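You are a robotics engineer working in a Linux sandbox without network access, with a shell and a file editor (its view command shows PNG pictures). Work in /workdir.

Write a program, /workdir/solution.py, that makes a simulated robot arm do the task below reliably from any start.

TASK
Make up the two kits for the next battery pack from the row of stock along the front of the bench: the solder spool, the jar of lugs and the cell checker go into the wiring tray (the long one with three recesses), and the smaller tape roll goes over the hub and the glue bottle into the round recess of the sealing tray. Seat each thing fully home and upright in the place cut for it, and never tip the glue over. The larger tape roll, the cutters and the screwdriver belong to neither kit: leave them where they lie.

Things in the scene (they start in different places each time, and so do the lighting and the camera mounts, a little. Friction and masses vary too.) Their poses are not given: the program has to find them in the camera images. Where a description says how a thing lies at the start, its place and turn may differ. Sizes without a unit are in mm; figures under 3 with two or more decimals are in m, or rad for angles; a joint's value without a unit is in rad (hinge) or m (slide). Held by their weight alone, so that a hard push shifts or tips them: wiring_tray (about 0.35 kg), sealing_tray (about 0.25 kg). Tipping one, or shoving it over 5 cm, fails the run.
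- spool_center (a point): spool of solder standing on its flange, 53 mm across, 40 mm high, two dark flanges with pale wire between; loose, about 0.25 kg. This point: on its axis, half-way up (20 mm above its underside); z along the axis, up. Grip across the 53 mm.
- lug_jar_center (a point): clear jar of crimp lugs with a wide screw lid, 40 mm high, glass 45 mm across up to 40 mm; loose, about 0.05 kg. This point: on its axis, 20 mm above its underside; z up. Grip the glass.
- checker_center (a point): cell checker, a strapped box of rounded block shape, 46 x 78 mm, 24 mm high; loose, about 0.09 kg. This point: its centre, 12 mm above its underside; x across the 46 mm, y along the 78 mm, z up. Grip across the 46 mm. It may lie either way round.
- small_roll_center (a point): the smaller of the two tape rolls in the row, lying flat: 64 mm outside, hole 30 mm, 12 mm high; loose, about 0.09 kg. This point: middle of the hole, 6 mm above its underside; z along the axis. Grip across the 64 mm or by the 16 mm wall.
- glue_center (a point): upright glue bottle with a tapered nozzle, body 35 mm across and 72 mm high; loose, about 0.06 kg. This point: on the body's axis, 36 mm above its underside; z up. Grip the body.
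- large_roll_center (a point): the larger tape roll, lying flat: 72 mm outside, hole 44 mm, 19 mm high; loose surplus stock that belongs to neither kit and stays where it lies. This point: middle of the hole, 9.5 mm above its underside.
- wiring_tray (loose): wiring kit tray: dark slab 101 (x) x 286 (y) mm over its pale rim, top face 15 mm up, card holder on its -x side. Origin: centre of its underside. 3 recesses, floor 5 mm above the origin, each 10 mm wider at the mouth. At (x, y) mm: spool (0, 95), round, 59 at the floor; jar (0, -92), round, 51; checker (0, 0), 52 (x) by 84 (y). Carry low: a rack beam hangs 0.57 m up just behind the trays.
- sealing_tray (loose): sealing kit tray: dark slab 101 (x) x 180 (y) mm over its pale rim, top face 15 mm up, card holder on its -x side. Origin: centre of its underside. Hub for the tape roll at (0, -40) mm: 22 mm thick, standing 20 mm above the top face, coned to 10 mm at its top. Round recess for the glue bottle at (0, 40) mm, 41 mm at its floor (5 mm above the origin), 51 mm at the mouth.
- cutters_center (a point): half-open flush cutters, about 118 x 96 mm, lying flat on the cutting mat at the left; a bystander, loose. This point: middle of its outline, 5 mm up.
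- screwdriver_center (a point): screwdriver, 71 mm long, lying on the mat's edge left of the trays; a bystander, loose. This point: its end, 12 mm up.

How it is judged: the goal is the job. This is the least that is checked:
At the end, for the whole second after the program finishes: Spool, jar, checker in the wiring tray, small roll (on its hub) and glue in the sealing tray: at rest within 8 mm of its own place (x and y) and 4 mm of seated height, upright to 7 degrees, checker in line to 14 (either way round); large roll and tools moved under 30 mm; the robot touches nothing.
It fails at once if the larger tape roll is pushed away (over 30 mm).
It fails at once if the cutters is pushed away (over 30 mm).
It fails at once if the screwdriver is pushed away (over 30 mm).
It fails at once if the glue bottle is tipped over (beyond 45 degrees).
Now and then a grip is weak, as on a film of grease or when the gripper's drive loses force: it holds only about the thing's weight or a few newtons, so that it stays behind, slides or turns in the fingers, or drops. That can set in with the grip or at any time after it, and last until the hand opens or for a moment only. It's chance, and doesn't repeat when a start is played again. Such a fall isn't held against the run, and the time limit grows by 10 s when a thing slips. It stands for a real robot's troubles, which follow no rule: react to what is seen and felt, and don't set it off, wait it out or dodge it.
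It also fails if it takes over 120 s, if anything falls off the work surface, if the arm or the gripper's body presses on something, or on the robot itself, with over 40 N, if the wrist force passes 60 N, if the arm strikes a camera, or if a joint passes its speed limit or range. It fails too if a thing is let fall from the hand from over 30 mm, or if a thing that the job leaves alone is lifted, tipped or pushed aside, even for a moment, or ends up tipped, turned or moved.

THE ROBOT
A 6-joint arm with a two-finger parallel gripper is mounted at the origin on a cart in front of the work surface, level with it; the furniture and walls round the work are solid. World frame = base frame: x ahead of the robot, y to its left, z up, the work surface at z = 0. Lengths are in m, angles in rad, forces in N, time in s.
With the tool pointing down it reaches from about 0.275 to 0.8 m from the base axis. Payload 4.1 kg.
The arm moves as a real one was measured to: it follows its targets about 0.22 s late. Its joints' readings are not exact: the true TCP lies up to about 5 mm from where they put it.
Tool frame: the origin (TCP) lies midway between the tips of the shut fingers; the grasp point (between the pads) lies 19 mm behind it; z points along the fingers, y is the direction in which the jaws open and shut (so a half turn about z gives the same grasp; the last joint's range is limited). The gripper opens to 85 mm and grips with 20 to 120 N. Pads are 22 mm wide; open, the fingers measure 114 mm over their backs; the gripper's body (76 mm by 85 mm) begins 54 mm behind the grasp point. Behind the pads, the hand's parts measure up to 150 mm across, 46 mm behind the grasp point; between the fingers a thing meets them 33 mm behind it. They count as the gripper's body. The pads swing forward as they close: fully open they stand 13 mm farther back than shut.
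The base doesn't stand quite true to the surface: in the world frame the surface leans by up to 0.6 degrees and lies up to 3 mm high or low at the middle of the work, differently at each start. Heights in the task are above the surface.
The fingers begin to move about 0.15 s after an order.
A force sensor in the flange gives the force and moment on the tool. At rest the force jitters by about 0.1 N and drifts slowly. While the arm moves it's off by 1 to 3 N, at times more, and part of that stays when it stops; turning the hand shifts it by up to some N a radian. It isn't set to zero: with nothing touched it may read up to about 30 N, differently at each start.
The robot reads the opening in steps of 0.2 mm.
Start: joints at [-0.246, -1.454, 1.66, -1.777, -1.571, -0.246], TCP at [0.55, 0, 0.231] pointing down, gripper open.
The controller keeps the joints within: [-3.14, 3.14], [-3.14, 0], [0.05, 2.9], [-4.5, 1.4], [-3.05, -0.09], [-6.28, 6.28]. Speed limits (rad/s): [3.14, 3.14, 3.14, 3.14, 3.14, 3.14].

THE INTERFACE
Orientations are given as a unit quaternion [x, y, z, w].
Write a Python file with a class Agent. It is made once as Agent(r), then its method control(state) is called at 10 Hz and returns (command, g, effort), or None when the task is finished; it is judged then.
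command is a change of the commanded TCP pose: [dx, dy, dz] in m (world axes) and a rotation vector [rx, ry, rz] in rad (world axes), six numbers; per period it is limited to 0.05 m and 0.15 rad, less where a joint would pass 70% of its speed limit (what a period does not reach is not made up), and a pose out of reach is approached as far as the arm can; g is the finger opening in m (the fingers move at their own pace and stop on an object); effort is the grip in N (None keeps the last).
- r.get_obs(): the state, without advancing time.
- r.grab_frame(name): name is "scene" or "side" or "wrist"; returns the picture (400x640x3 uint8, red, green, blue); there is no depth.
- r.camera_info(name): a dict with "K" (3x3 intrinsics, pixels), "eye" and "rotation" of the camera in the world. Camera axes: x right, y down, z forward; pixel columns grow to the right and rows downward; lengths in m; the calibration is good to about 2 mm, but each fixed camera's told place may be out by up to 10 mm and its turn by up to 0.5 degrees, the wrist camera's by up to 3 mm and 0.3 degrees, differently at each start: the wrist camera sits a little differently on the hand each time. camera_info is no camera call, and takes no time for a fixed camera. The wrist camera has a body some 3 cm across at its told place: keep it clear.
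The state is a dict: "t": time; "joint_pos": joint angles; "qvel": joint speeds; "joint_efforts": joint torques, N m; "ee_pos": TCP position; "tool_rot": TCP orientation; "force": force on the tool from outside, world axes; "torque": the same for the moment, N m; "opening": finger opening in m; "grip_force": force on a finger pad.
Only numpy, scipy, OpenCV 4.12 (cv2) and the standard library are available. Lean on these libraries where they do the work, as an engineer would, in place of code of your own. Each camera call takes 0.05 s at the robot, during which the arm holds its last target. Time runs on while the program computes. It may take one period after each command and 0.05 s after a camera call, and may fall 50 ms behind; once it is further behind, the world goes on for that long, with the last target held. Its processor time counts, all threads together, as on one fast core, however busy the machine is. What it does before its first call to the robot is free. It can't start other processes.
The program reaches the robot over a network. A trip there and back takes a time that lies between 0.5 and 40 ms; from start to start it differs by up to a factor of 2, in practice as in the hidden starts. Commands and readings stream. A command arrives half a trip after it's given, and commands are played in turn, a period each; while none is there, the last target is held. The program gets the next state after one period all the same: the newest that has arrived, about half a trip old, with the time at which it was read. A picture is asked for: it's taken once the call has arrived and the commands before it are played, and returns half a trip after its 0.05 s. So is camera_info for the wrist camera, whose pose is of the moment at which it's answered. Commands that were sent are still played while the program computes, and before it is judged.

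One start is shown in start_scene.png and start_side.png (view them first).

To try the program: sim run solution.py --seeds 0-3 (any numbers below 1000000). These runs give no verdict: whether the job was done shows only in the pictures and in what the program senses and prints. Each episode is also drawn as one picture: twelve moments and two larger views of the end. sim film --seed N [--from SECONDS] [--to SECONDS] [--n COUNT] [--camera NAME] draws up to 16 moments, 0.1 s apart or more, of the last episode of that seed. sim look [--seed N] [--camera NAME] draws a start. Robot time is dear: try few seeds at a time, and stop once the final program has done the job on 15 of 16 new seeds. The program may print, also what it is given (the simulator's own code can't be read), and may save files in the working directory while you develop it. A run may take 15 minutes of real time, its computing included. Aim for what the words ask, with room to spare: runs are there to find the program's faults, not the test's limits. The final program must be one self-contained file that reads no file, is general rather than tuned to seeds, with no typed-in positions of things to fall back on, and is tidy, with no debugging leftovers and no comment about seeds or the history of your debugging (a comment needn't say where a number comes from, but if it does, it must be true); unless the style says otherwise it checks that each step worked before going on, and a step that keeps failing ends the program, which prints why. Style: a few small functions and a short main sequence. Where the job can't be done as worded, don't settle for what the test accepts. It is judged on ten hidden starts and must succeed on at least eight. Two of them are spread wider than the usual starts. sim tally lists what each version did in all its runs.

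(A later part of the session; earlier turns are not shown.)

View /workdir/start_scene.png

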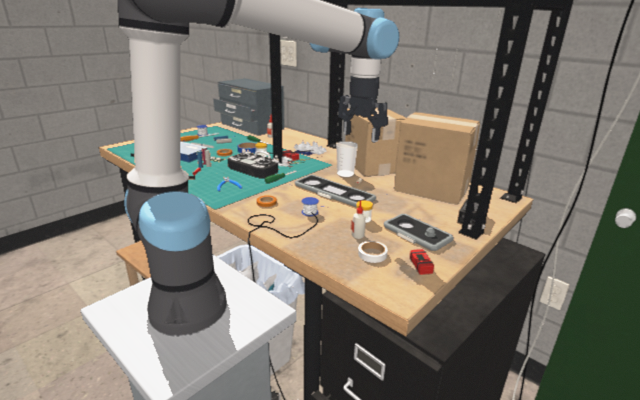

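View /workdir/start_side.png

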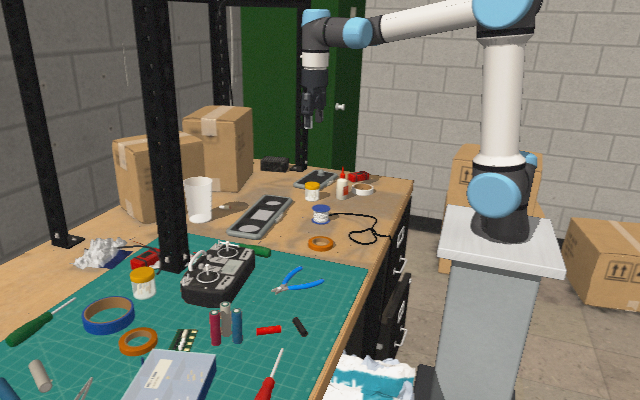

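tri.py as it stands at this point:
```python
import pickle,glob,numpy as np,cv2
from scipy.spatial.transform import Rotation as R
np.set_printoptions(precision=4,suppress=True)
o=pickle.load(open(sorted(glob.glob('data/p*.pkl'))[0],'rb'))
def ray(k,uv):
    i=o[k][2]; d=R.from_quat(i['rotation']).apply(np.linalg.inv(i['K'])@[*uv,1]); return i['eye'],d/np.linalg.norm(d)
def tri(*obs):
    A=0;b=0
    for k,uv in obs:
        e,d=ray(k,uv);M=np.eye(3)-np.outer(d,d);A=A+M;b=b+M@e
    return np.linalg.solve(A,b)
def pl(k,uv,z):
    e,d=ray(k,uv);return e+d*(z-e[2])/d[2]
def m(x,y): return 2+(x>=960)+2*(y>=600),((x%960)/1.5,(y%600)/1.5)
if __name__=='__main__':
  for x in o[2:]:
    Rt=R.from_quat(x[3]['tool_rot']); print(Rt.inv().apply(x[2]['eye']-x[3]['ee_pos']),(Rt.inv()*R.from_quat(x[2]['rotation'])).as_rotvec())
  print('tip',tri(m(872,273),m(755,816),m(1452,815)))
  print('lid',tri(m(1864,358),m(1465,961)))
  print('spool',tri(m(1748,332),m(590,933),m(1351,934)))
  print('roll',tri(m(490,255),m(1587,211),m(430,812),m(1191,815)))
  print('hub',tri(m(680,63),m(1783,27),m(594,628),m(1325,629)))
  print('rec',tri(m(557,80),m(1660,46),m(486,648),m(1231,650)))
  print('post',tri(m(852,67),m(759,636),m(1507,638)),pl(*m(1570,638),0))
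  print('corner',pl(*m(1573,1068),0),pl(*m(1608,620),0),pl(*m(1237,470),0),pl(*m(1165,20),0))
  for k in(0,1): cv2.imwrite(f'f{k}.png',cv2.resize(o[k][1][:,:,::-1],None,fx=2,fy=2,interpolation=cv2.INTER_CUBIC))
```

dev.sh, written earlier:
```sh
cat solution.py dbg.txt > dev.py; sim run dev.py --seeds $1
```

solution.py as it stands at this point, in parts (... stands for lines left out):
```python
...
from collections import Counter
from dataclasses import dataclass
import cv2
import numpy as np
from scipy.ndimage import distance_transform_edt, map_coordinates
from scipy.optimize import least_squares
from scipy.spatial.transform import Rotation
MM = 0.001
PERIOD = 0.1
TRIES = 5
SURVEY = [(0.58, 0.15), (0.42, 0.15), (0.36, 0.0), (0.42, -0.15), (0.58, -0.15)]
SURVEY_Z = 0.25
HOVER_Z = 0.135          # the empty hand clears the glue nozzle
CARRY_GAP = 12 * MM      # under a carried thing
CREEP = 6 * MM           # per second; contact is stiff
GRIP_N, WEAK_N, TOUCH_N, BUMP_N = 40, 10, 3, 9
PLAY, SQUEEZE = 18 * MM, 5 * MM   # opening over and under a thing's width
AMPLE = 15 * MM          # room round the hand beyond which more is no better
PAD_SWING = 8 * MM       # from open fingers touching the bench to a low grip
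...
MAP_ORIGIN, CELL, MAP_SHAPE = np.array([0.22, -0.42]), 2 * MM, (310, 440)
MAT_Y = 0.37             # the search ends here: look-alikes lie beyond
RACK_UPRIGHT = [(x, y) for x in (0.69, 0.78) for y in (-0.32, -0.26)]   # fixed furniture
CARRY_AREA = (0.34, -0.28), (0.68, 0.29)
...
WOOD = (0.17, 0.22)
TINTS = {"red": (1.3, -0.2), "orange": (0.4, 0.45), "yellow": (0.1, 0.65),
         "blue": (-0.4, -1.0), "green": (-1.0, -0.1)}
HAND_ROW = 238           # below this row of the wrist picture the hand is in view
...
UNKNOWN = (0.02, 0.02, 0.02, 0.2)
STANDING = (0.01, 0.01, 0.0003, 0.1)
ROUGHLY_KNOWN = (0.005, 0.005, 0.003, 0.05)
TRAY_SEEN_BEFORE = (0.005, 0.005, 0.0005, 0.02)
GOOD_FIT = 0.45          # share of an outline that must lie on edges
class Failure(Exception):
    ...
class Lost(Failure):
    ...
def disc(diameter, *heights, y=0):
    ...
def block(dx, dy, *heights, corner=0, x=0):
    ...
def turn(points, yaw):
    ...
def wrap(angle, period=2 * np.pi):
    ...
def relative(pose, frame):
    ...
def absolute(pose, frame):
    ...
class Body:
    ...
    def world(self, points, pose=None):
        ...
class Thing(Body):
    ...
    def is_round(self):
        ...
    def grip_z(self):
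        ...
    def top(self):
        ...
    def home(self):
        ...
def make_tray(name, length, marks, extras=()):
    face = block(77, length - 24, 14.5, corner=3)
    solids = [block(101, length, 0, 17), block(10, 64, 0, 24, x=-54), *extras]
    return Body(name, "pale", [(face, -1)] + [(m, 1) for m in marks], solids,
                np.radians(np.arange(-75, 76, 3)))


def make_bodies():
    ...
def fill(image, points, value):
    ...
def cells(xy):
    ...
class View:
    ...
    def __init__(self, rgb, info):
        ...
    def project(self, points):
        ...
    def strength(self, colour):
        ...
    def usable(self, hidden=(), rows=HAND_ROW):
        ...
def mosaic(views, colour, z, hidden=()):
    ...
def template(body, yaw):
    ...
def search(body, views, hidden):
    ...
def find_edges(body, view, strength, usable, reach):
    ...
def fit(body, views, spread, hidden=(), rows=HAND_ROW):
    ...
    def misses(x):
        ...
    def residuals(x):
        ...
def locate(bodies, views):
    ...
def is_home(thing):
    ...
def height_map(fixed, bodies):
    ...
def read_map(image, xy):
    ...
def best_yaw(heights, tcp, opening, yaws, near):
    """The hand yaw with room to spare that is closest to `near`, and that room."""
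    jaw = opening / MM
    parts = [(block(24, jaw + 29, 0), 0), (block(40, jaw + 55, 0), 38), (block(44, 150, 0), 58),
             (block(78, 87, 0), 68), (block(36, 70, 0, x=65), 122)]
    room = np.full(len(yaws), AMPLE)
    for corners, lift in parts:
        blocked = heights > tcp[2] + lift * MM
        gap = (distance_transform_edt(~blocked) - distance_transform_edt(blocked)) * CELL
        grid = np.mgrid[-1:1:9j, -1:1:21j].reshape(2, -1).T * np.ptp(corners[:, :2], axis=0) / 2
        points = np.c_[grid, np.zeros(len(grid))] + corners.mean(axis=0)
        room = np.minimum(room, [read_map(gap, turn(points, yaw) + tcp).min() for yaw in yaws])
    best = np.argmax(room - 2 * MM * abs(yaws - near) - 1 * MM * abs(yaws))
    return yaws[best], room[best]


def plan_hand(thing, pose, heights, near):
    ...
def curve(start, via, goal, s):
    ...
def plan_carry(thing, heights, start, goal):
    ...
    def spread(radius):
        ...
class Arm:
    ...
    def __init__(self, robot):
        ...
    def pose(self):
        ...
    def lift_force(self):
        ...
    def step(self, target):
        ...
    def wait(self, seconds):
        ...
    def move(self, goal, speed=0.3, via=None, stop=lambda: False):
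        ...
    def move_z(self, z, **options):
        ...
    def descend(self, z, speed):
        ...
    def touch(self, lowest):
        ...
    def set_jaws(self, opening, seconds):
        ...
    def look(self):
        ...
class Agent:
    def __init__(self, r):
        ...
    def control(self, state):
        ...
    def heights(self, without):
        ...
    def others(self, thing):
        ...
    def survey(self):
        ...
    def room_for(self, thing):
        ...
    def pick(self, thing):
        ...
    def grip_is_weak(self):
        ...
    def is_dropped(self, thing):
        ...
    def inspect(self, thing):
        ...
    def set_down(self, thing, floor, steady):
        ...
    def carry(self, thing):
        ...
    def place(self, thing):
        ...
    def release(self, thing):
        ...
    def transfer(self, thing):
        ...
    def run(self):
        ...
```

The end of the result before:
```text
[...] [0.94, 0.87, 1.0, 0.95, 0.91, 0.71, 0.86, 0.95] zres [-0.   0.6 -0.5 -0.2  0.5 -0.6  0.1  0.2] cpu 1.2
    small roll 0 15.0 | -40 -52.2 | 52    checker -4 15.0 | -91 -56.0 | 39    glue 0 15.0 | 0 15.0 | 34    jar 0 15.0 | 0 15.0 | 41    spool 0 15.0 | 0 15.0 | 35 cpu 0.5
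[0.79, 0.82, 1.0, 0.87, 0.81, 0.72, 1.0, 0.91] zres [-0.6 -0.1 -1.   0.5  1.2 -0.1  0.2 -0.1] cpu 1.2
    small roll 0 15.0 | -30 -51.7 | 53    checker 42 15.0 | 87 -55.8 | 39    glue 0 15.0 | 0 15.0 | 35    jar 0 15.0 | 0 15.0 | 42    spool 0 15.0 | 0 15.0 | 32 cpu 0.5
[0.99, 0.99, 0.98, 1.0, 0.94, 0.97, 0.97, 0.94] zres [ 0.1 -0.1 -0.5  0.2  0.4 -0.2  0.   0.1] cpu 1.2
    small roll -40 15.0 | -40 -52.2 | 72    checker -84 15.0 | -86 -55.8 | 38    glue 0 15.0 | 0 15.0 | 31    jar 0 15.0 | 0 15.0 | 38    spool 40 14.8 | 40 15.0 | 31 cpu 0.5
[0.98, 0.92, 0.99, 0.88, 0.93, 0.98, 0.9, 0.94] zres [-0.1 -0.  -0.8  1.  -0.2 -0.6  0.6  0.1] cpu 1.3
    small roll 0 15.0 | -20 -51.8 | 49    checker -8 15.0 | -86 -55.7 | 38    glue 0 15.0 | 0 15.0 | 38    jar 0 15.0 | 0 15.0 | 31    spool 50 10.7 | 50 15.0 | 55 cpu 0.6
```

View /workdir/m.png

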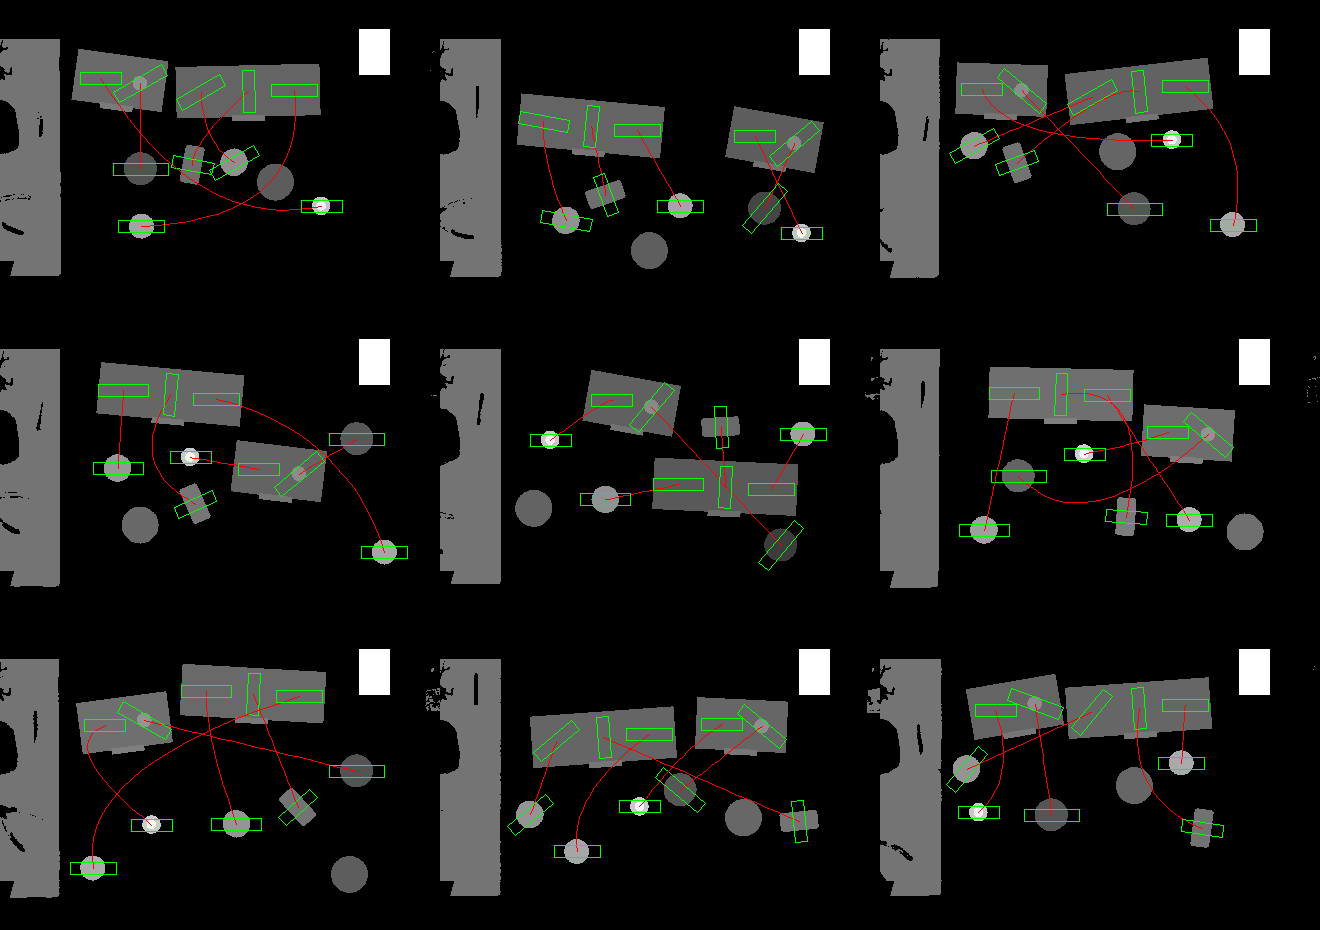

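```bash
cd /workdir; python3 - <<'E'
s=open('solution.py').read()
s=s.replace("block(101, length, 0, 17)","block(101, length, 0, 15)")
s=s.replace("    room = np.full(len(yaws), AMPLE)\n","    lack = np.zeros(len(yaws))\n").replace("blocked = heights > tcp[2] + lift * MM","blocked = heights > max(tcp[2] + lift * MM, 0)")
s=s.replace("""        room = np.minimum(room, [read_map(gap, turn(points, yaw) + tcp).min() for yaw in yaws])
    best = np.argmax(room - 2 * MM * abs(yaws - near) - 1 * MM * abs(yaws))
    return yaws[best], room[best]
""","""        if blocked.any():
            lack += [max(AMPLE - read_map(gap, turn(points, yaw) + tcp).min(), 0) for yaw in yaws]
    best = np.argmin(lack + 2 * MM * abs(yaws - near) + MM * abs(yaws))
    return yaws[best], AMPLE - lack[best]
""")
open('solution.py','w').write(s)
E
sh dev.sh 0
```

```text
seed 0: ran (110.34 s, 5.21 s of it while the program computed)
  peaks (forces smoothed over 0.04 s; joint_speed as a share of its limit): {'wrist_N': 21.77, 'joint_speed': 0.34}
  printed:
      8.6 fit wiring tray [670.  164.1   7.9  -6.4] d [ 0.   0.1  7.9 -0.4] q 0.94 #5
      8.6 fit sealing tray [676.6 -83.2   2.6   5.5] d [ 0.6  0.8  2.6 -0.5] q 0.90 #5
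      8.6 fit large roll [454.9 284.3   6.4   0.7] d [ 0.9 -3.7  6.4  0.7] q 1.00 #5
      8.6 fit small roll [542.8   5.3   3.7  -1.3] d [-1.2 -0.7  3.7 -1.3] q 0.91 #5
      8.6 fit checker [432.9 115.    4.4  -9.2] d [ 0.9  1.   4.4 -3.2] q 0.85 #5
      8.6 fit glue [ 551.2 -214.5    1.2    1.2] d [-0.8 -0.5  1.2  1.2] q 0.91 #5
      8.6 fit jar [ 423.7 -229.5   -0.4    2.9] d [ 1.7 -1.5 -0.4  2.9] q 0.80 #5
      8.6 fit spool [ 443.8 -131.6    0.2   -0.8] d [-0.2  0.4  0.2 -0.8] q 0.86 #5
    8.6 PICK small roll room 15.0
      12.2 fit small roll [543.4   3.9   3.8  -1.4] d [ 0.7 -1.4  0.1 -0.1] q 1.00 #6
      15.1 weak 4.9 81.0 z -6.8
      15.2 weak 10.4 81.0 z -7.0
      15.2 weak 2.5 81.0 z -6.8
      16.3 weak 6.8 63.0 z 1.2
    small roll: the grip is weak or empty
    17.9 PICK small roll room 15.0
      18.6 fit small roll [543.2   3.6   3.9  -1.6] d [-0.3 -0.4  0.1 -0.2] q 1.00 #8
      21.5 weak 3.7 81.0 z -6.8
      21.6 weak 9.4 81.0 z -7.0
      21.7 weak 1.8 81.0 z -6.8
      22.7 fit small roll [544.    2.4   4.5  -1.3] d [ 0.8 -1.1  0.5  0.3] q 1.00 #9
      grip 61.8 43.1 [ 0.7 -1.1  3.2 -1.3] yaw 0
      carry via [611.8 -59.7] z 50
      24.1 fit small roll [544.3   2.6  50.4  -1.4] d [ 0.5  0.1  0.9 -0.1] q 1.00 #10
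    small roll: it slipped out of the hand
      36.1 fit wiring tray [670.2 163.    8.2  -6.6] d [ 0.2 -1.   8.2 -0.6] q 0.81 #17
      36.1 fit sealing tray [676.1 -83.8   2.7   5.5] d [ 0.1  0.2  2.7 -0.5] q 0.79 #17
      36.1 fit large roll [455.  284.6   6.5  -0.6] d [ 1.  -3.4  6.5 -0.6] q 1.00 #17
      36.1 fit small roll [561.  -40.5   4.1   0.4] d [ 1.  -0.5  4.1  0.4] q 0.74 #17
      36.1 fit checker [432.9 115.2   4.3  -9.3] d [ 0.9 -0.8  4.3 -3.3] q 0.80 #17
      36.1 fit glue [ 551.1 -214.7    1.9   -0.7] d [ 1.1 -0.7  1.9 -0.7] q 0.86 #17
      36.1 fit jar [ 423.6 -229.9   -1.2    2.8] d [ 1.6 -1.9 -1.2  2.8] q 0.76 #17
      36.1 fit spool [ 443.8 -131.3    0.1    0.4] d [-0.2  0.7  0.1  0.4] q 0.86 #17
    36.1 PICK small roll room 15.0
      39.9 fit small roll [560.9 -41.1   4.2   0.4] d [-0.1 -0.6  0.1  0. ] q 1.00 #18
      42.9 weak 5.3 81.0 z -7.0
      43.0 weak 10.4 81.0 z -7.2
      43.1 weak 2.7 81.0 z -6.9
      44.2 fit small roll [561.6 -42.1   4.6   0.7] d [ 0.8 -1.   0.4  0.3] q 1.00 #19
      grip 61.5 43.0 [ 0.6 -1.   3.5  0.7] yaw 0
      carry via [620.4 -82.3] z 50
      45.6 fit small roll [561.8 -41.9  50.1   0.9] d [0.4 0.1 0.6 0.2] q 1.00 #20
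      47.5 fit small roll [ 681.  -124.3   50.4    0.7] d [0.5 0.2 0.8 0. ] q 1.00 #21
      47.5 fit sealing tray [674.8 -84.8   2.9   5.8] d [-1.3 -1.   0.2  0.3] q 0.83 #21
      50.0 set_down steady True proud 1.9 in_hand [ 0.6 -1.   3.5  0.7] yaw 0
      52.2 fit sealing tray [675.  -85.3   3.6   5.8] d [ 0.2 -0.5  0.7  0. ] q 1.00 #22
      52.2 fit small roll [ 678.  -123.8   18.8   -0.5] d [-1.1  0.8  0.2 -1.2] q 0.99 #22
    52.2 PICK checker room 15.0
      55.7 fit checker [436.7 111.9   4.3  -9.5] d [ 3.8 -3.3 -0.  -0.1] q 0.93 #23
      57.9 fit checker [438.2 111.5   4.2  -8.8] d [ 1.4 -0.5 -0.1  0.7] q 0.81 #24
      grip 34.8 41.4 [ -0.3  -1.3 -12.2 -89.4] yaw 81
      carry via [553.5 137.5] z 44
      59.4 fit checker [437.9 111.2  43.4  -9.1] d [ 0.1 -0.2 -0.8 -0.3] q 0.82 #25
      62.0 fit checker [671.6 161.9  42.6  -6.3] d [ 0.2 -0.6 -1.5 -0.3] q 0.81 #26
      62.0 fit wiring tray [675.  160.3   7.7  -6.3] d [ 4.8 -2.6 -0.5  0.4] q 0.99 #26
      65.1 set_down steady True proud -2.0 in_hand [ -0.3  -1.3 -12.2 -89.4] yaw 83
      67.2 fit wiring tray [674.5 160.3   7.8  -6.3] d [-0.5 -0.1  0.1 -0. ] q 1.00 #27
      67.2 fit checker [673.9 160.5  12.7  -6.8] d [-1.5  0.1 -0.  -0.5] q 0.93 #27
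    67.2 PICK glue room 15.0
      70.2 fit glue [ 552.6 -218.1    1.9   -0.6] d [ 1.5 -3.4 -0.   0.1] q 0.93 #28
      72.6 fit glue [ 554.  -218.3    1.9   -1. ] d [ 1.4 -0.2  0.  -0.4] q 0.88 #29
      grip 33.8 39.6 [  0.1  -1.3 -49.2 -81. ] yaw 80
      carry via [611.8 -41.8] z 40
      74.1 fit glue [ 553.9 -217.7   40.4   -0.9] d [-0.   0.5  0.9  0.1] q 0.88 #30
      76.5 fit glue [672.1 -45.1  40.3  -1. ] d [-0.1  0.5  0.8 -0. ] q 0.88 #31
      76.5 fit sealing tray [679.6 -87.2   3.8   5.8] d [ 4.6 -2.   0.2 -0. ] q 1.00 #31
      79.3 set_down steady True proud -0.6 in_hand [  0.1  -1.3 -49.2 -81. ] yaw 80
      81.2 fit sealing tray [679.  -87.2   4.    5.9] d [-0.6  0.   0.2  0. ] q 0.98 #32
      81.2 fit glue [674.6 -47.2   9.   -1.1] d [-1.2  0.3 -0.  -0.1] q 0.94 #32
    81.2 PICK jar room 15.0
      83.8 fit jar [ 424.5 -233.1   -1.2    2.7] d [ 0.9 -3.2  0.  -0.1] q 1.00 #33
      86.3 fit jar [ 426.6 -233.9   -1.     3.2] d [ 2.2 -0.8  0.2  0.4] q 0.68 #34
      grip 44.0 41.5 [ -0.3  -2.  -14.  -76.8] yaw 80
      carry via [244.5 -52.1] z 35
      87.7 fit jar [ 426.  -232.7   37.1    3. ] d [-0.4  1.   2.4 -0.1] q 0.83 #35
      92.0 fit jar [665.9  69.1  37.2   3.2] d [-0.4  1.   2.5  0. ] q 0.84 #36
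      92.0 fit wiring tray [674.  160.3   7.4  -6.2] d [-0.5  0.  -0.4  0.1] q 0.99 #36
      95.1 set_down steady True proud inf in_hand [ -0.3  -2.  -14.  -76.8] yaw 80
      97.2 fit wiring tray [673.4 160.2   7.5  -6.2] d [-0.6 -0.1  0.2 -0. ] q 1.00 #37
      97.2 fit jar [663.   70.7  12.5   3.2] d [-1.1  1.9 -0.  -0. ] q 1.00 #37
    jar: it may not be seated
      107.7 fit wiring tray [671.2 164.1   7.8  -6.3] d [-0.8  0.1  7.8 -0.3] q 0.42 #43
      107.7 fit sealing tray [677.8 -83.3   3.    5.7] d [ 1.8  0.7  3.  -0.3] q 0.64 #43
      107.7 fit large roll [455.  284.3   6.5  -0.1] d [ 1.  -3.7  6.5 -0.1] q 1.00 #43
      107.7 fit small roll [ 680.  -121.6   17.6    0.5] d [-0.   0.4 17.6  0.5] q 0.78 #43
      107.7 fit checker [673.  161.2  12.1  -6.6] d [ 1.  -0.8 12.1 -0.6] q 0.44 #43
      107.7 fit glue [673.2 -42.6   8.9  -0.2] d [ 1.2 -0.6  8.9 -0.2] q 0.65 #43
      107.7 fit jar [662.7  72.6  16.    0.7] d [ 0.7  0.6 16.   0.7] q 0.46 #43
      107.7 fit spool [ 443.8 -131.6    0.1   -0.1] d [-0.2  0.4  0.1 -0.1] q 0.87 #43
    Stopped: cannot find, or not upright: wiring tray, checker
    saved 1799222347596531392
seed 0 drawn, picture: /workdir/pics/film_13_0.png
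1 run
```

View /workdir/pics/film_13_0.png

```bash
cd /workdir; cat > fr.py <<'E'
import pickle,sys,cv2,numpy as np
o=pickle.load(open('data/r/%s.pkl'%sys.argv[1],'rb'))
ims=[cv2.putText(o[int(k)][1][:,:,::-1].copy(),k,(5,390),0,1,(0,255,0),2) for k in sys.argv[2:]]
while len(ims)%3: ims.append(ims[0]*0)
cv2.imwrite('m.png',np.vstack([np.hstack(ims[i:i+3]) for i in range(0,len(ims),3)]))
E
python3 fr.py 1799222347596531392 10 11 21 22 26 27 31 32 34 35 36 37 38 39 43
```

View /workdir/m.png

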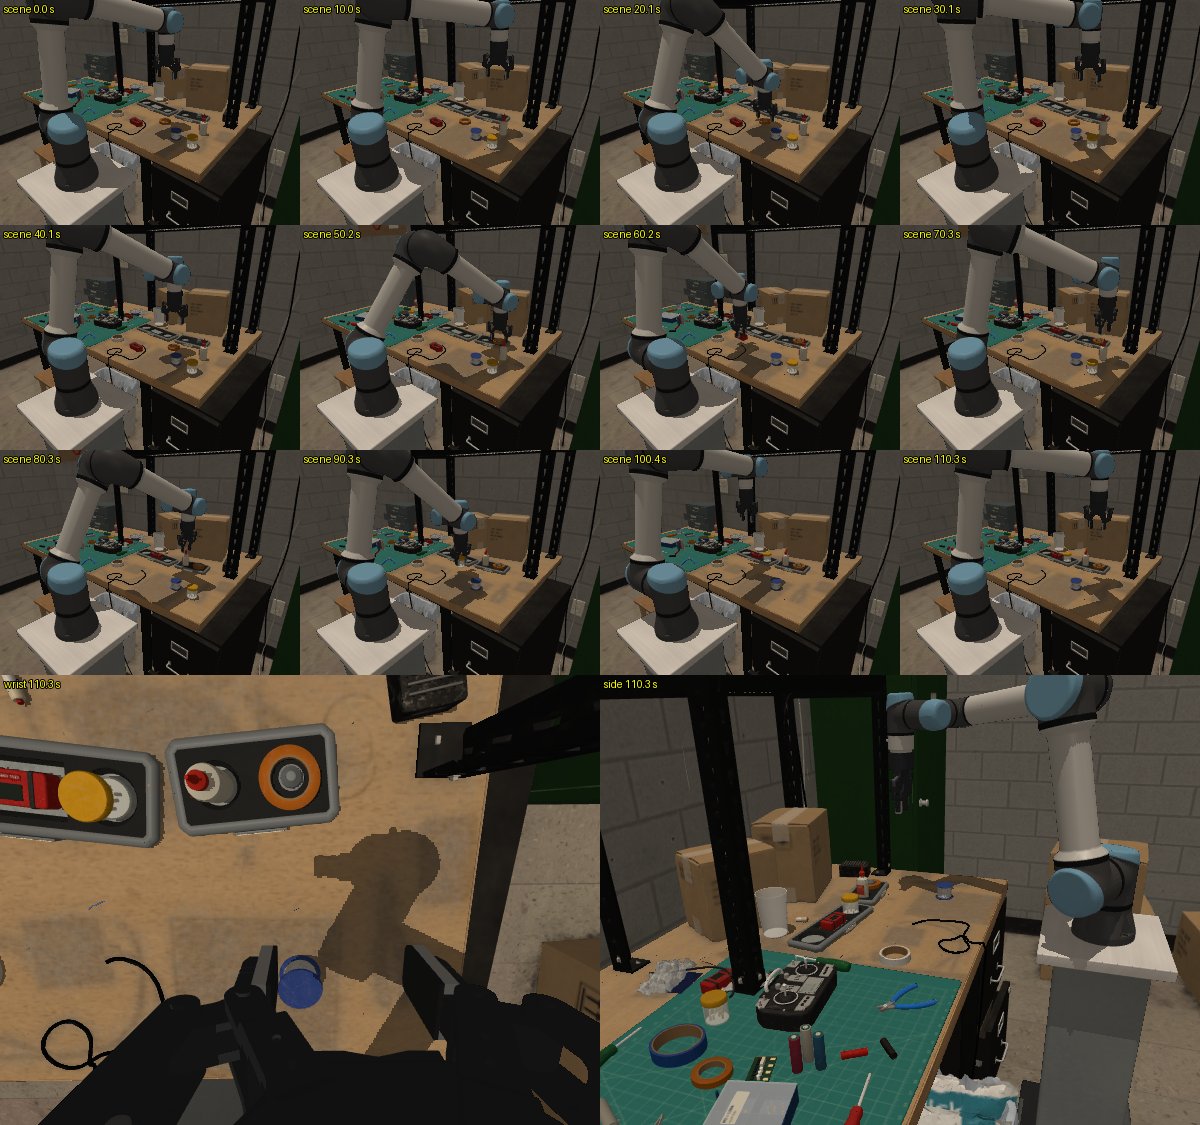

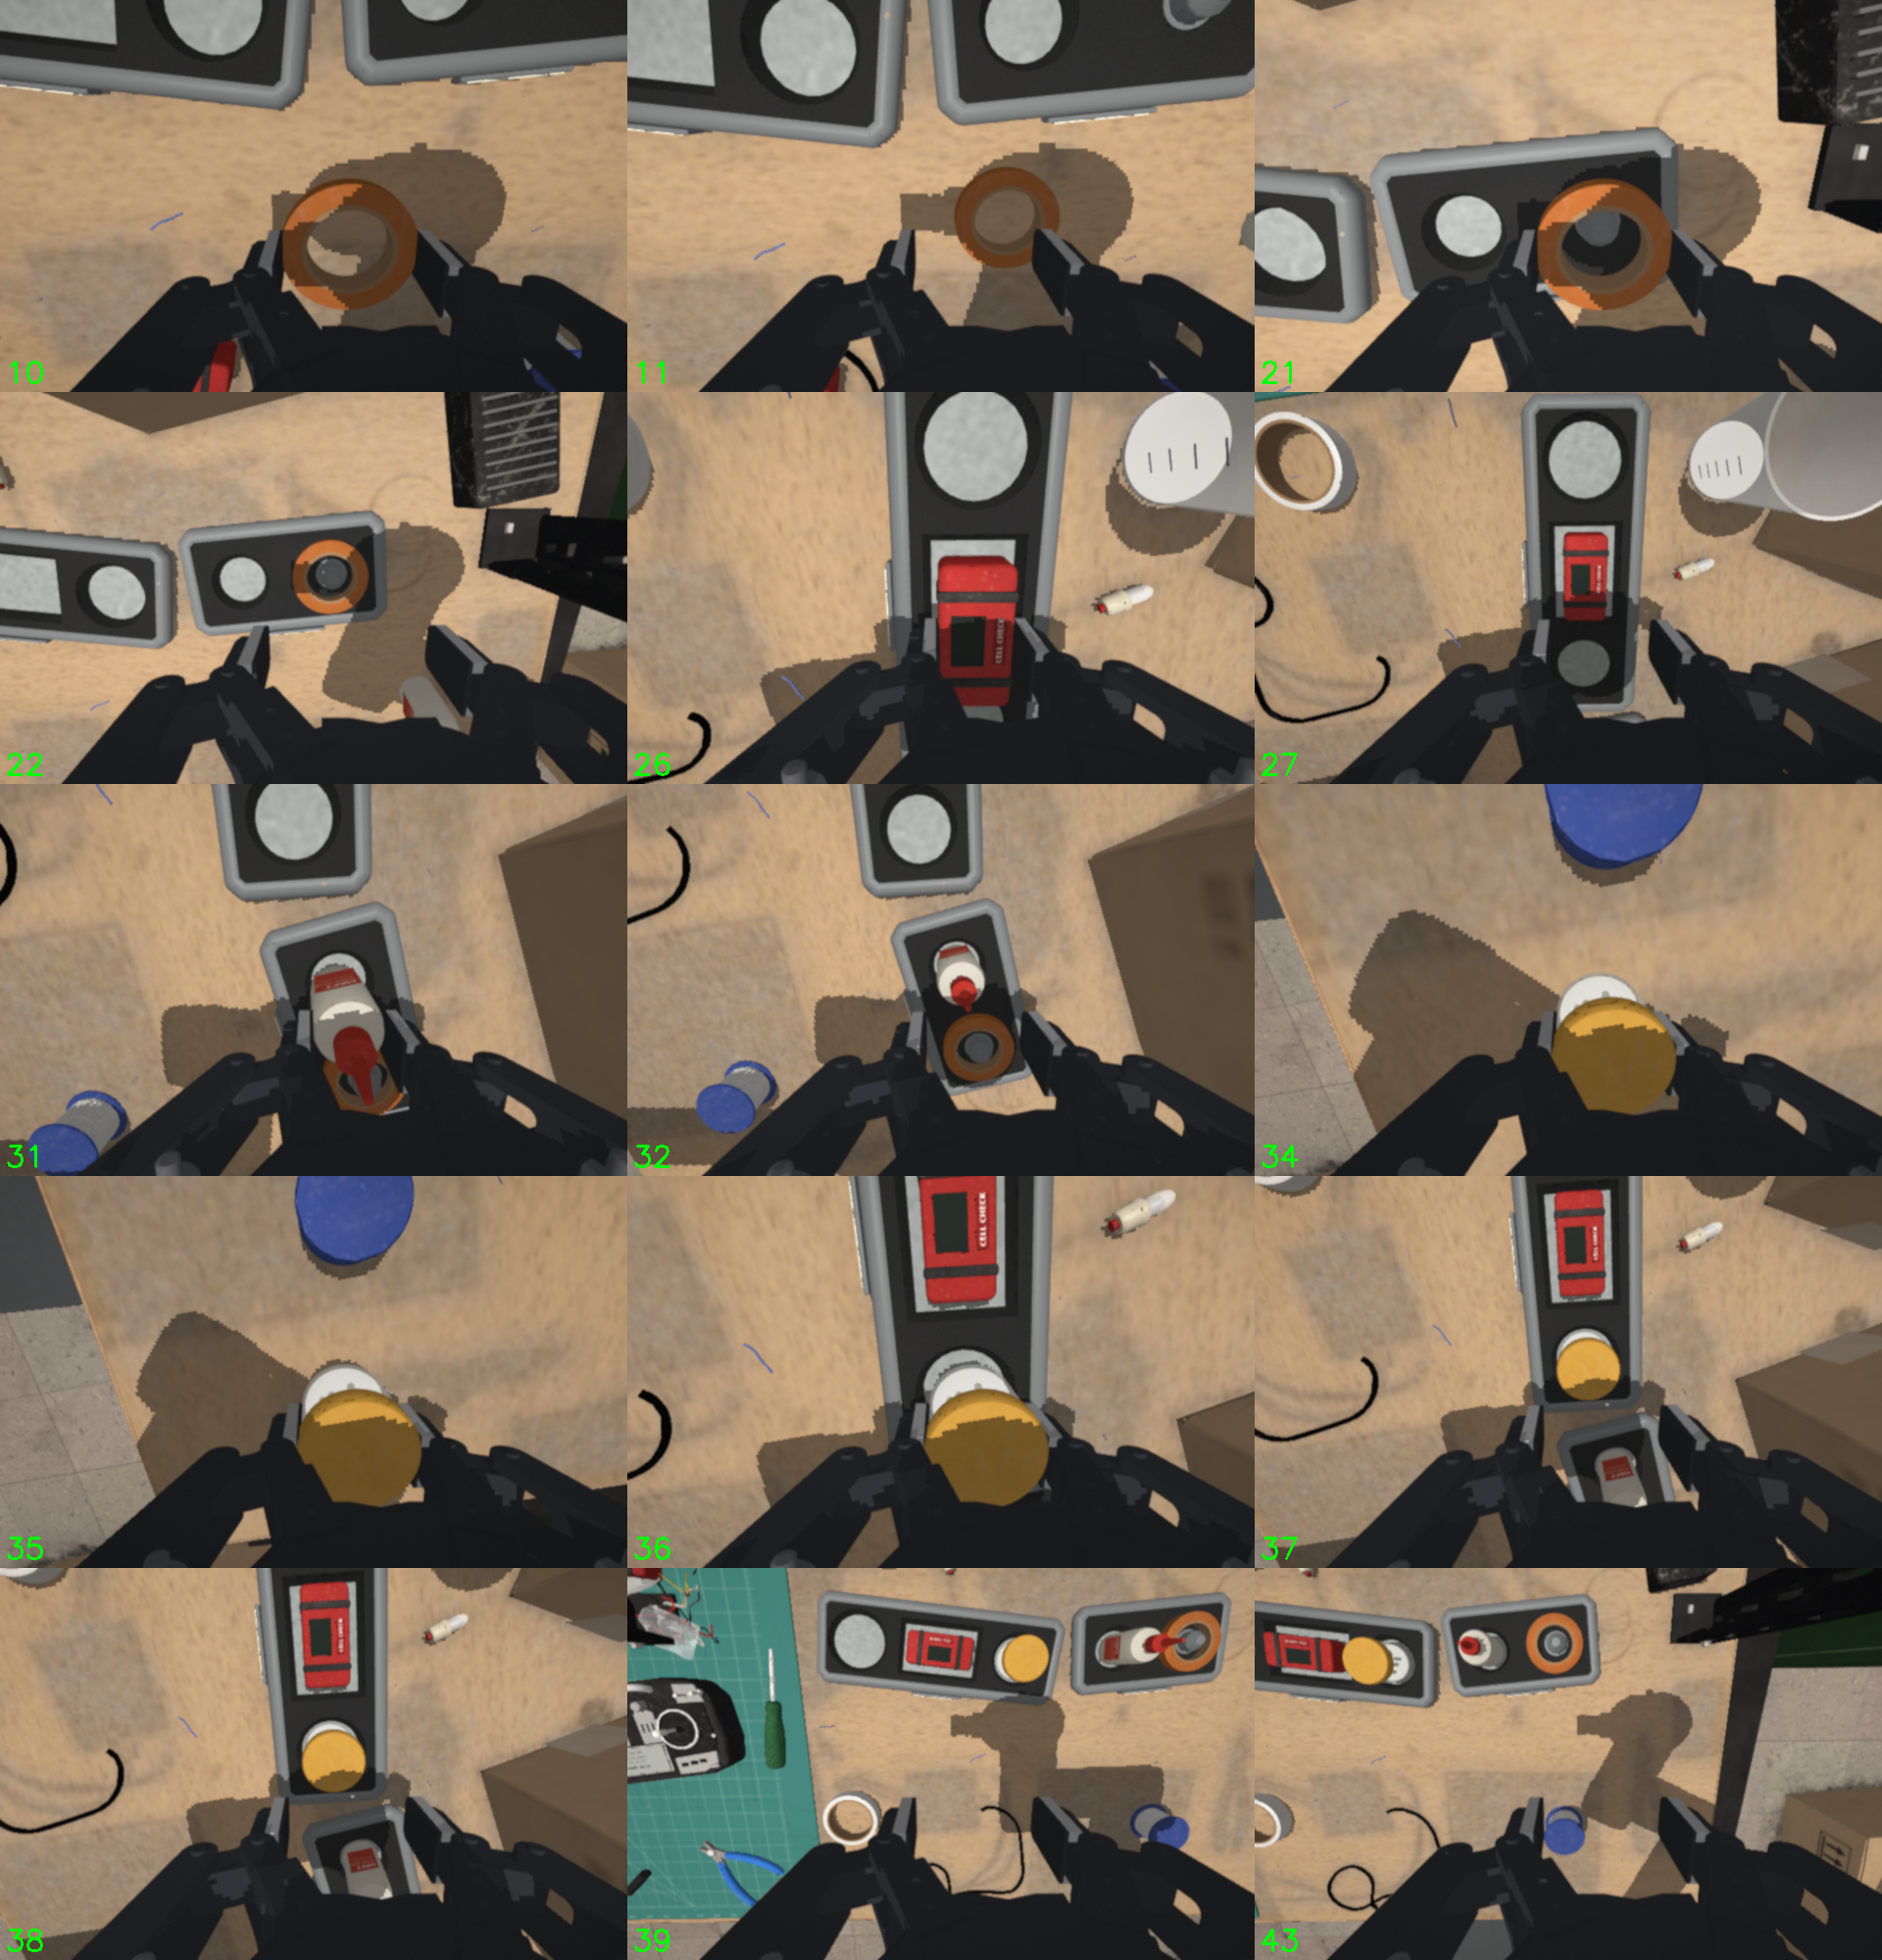

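```bash
cd /workdir; python3 - <<'E'
import tri,pickle,numpy as np
tri.o=pickle.load(open('data/r/1799222347596531392.pkl','rb'))
k=1920/1882
def m(f,x,y): return f,((x*k)%640,(y*k)%400)
print('cup base',tri.pl(*m(27,1727,460),.01),tri.pl(*m(27,1690,463),.01),tri.pl(*m(26,1178,445),.01))
for z in(.08,.1,.12,.14): print('cup top',z,tri.pl(*m(27,1765,455),z),tri.pl(*m(27,1838,519),z))
print('box corner',tri.tri(m(31,499,856),m(32,1089,860),m(37,1737,1379)),tri.pl(*m(22,150,432),.008),tri.pl(*m(26,1208,565),.008),tri.pl(*m(32,1150,1100),.004))
print('black',tri.pl(*m(22,450,500),.003),tri.pl(*m(22,555,495),.04),tri.tri(m(21,1778,122),m(22,453,506)))
print('post',tri.pl(*m(22,480,567),.003),tri.pl(*m(22,486,510),.003),tri.pl(*m(22,520,555),.003),tri.pl(*m(22,620,618),.1),tri.pl(*m(43,1710,1612),.003),tri.pl(*m(43,1710,1640),.003))
import cv2
ims=[cv2.imread(f'pics/look_{i}.png')[100:260,280:540] for i in(2,3,4)]+[cv2.imread('start_scene.png')[100:260,280:540]]
cv2.imwrite('m.png',cv2.resize(np.vstack([np.hstack(ims[:2]),np.hstack(ims[2:])]),None,fx=3,fy=3,interpolation=cv2.INTER_CUBIC))
tri.o=pickle.load(open(__import__('glob').glob('data/p*.pkl')[0],'rb'))
print('cup',tri.tri((0,(680/2,290/2)),(1,(388/2,382/2))),tri.tri((0,(680/2,345/2)),(1,(396/2,452/2))))
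E
```

View /workdir/m.png

```text
cup base [0.802  0.2412 0.01  ] [0.7716 0.2425 0.01  ] [0.802  0.2429 0.01  ]
cup top 0.08 [0.7887 0.2377 0.08  ] [0.8371 0.1934 0.08  ]
cup top 0.1 [0.7761 0.2367 0.1   ] [0.8196 0.1969 0.1   ]
cup top 0.12 [0.7634 0.2357 0.12  ] [0.802  0.2003 0.12  ]
cup top 0.14 [0.7508 0.2346 0.14  ] [0.7845 0.2038 0.14  ]
box corner [0.8007 0.0213 0.0052] [0.7949 0.0233 0.008 ] [0.8293 0.1681 0.008 ] [ 0.8536 -0.2304  0.004 ]
black [ 0.7415 -0.2298  0.003 ] [ 0.7455 -0.2919  0.04  ] [ 0.7362 -0.2299  0.0096]
post [ 0.6814 -0.265   0.003 ] [ 0.733  -0.2626  0.003 ] [ 0.6927 -0.3001  0.003 ] [ 0.6706 -0.3015  0.1   ] [ 0.7158 -0.3054  0.003 ] [ 0.6848 -0.3094  0.003 ]
cup [0.8056 0.2406 0.1066] [ 0.8048  0.2434 -0.0006]
```

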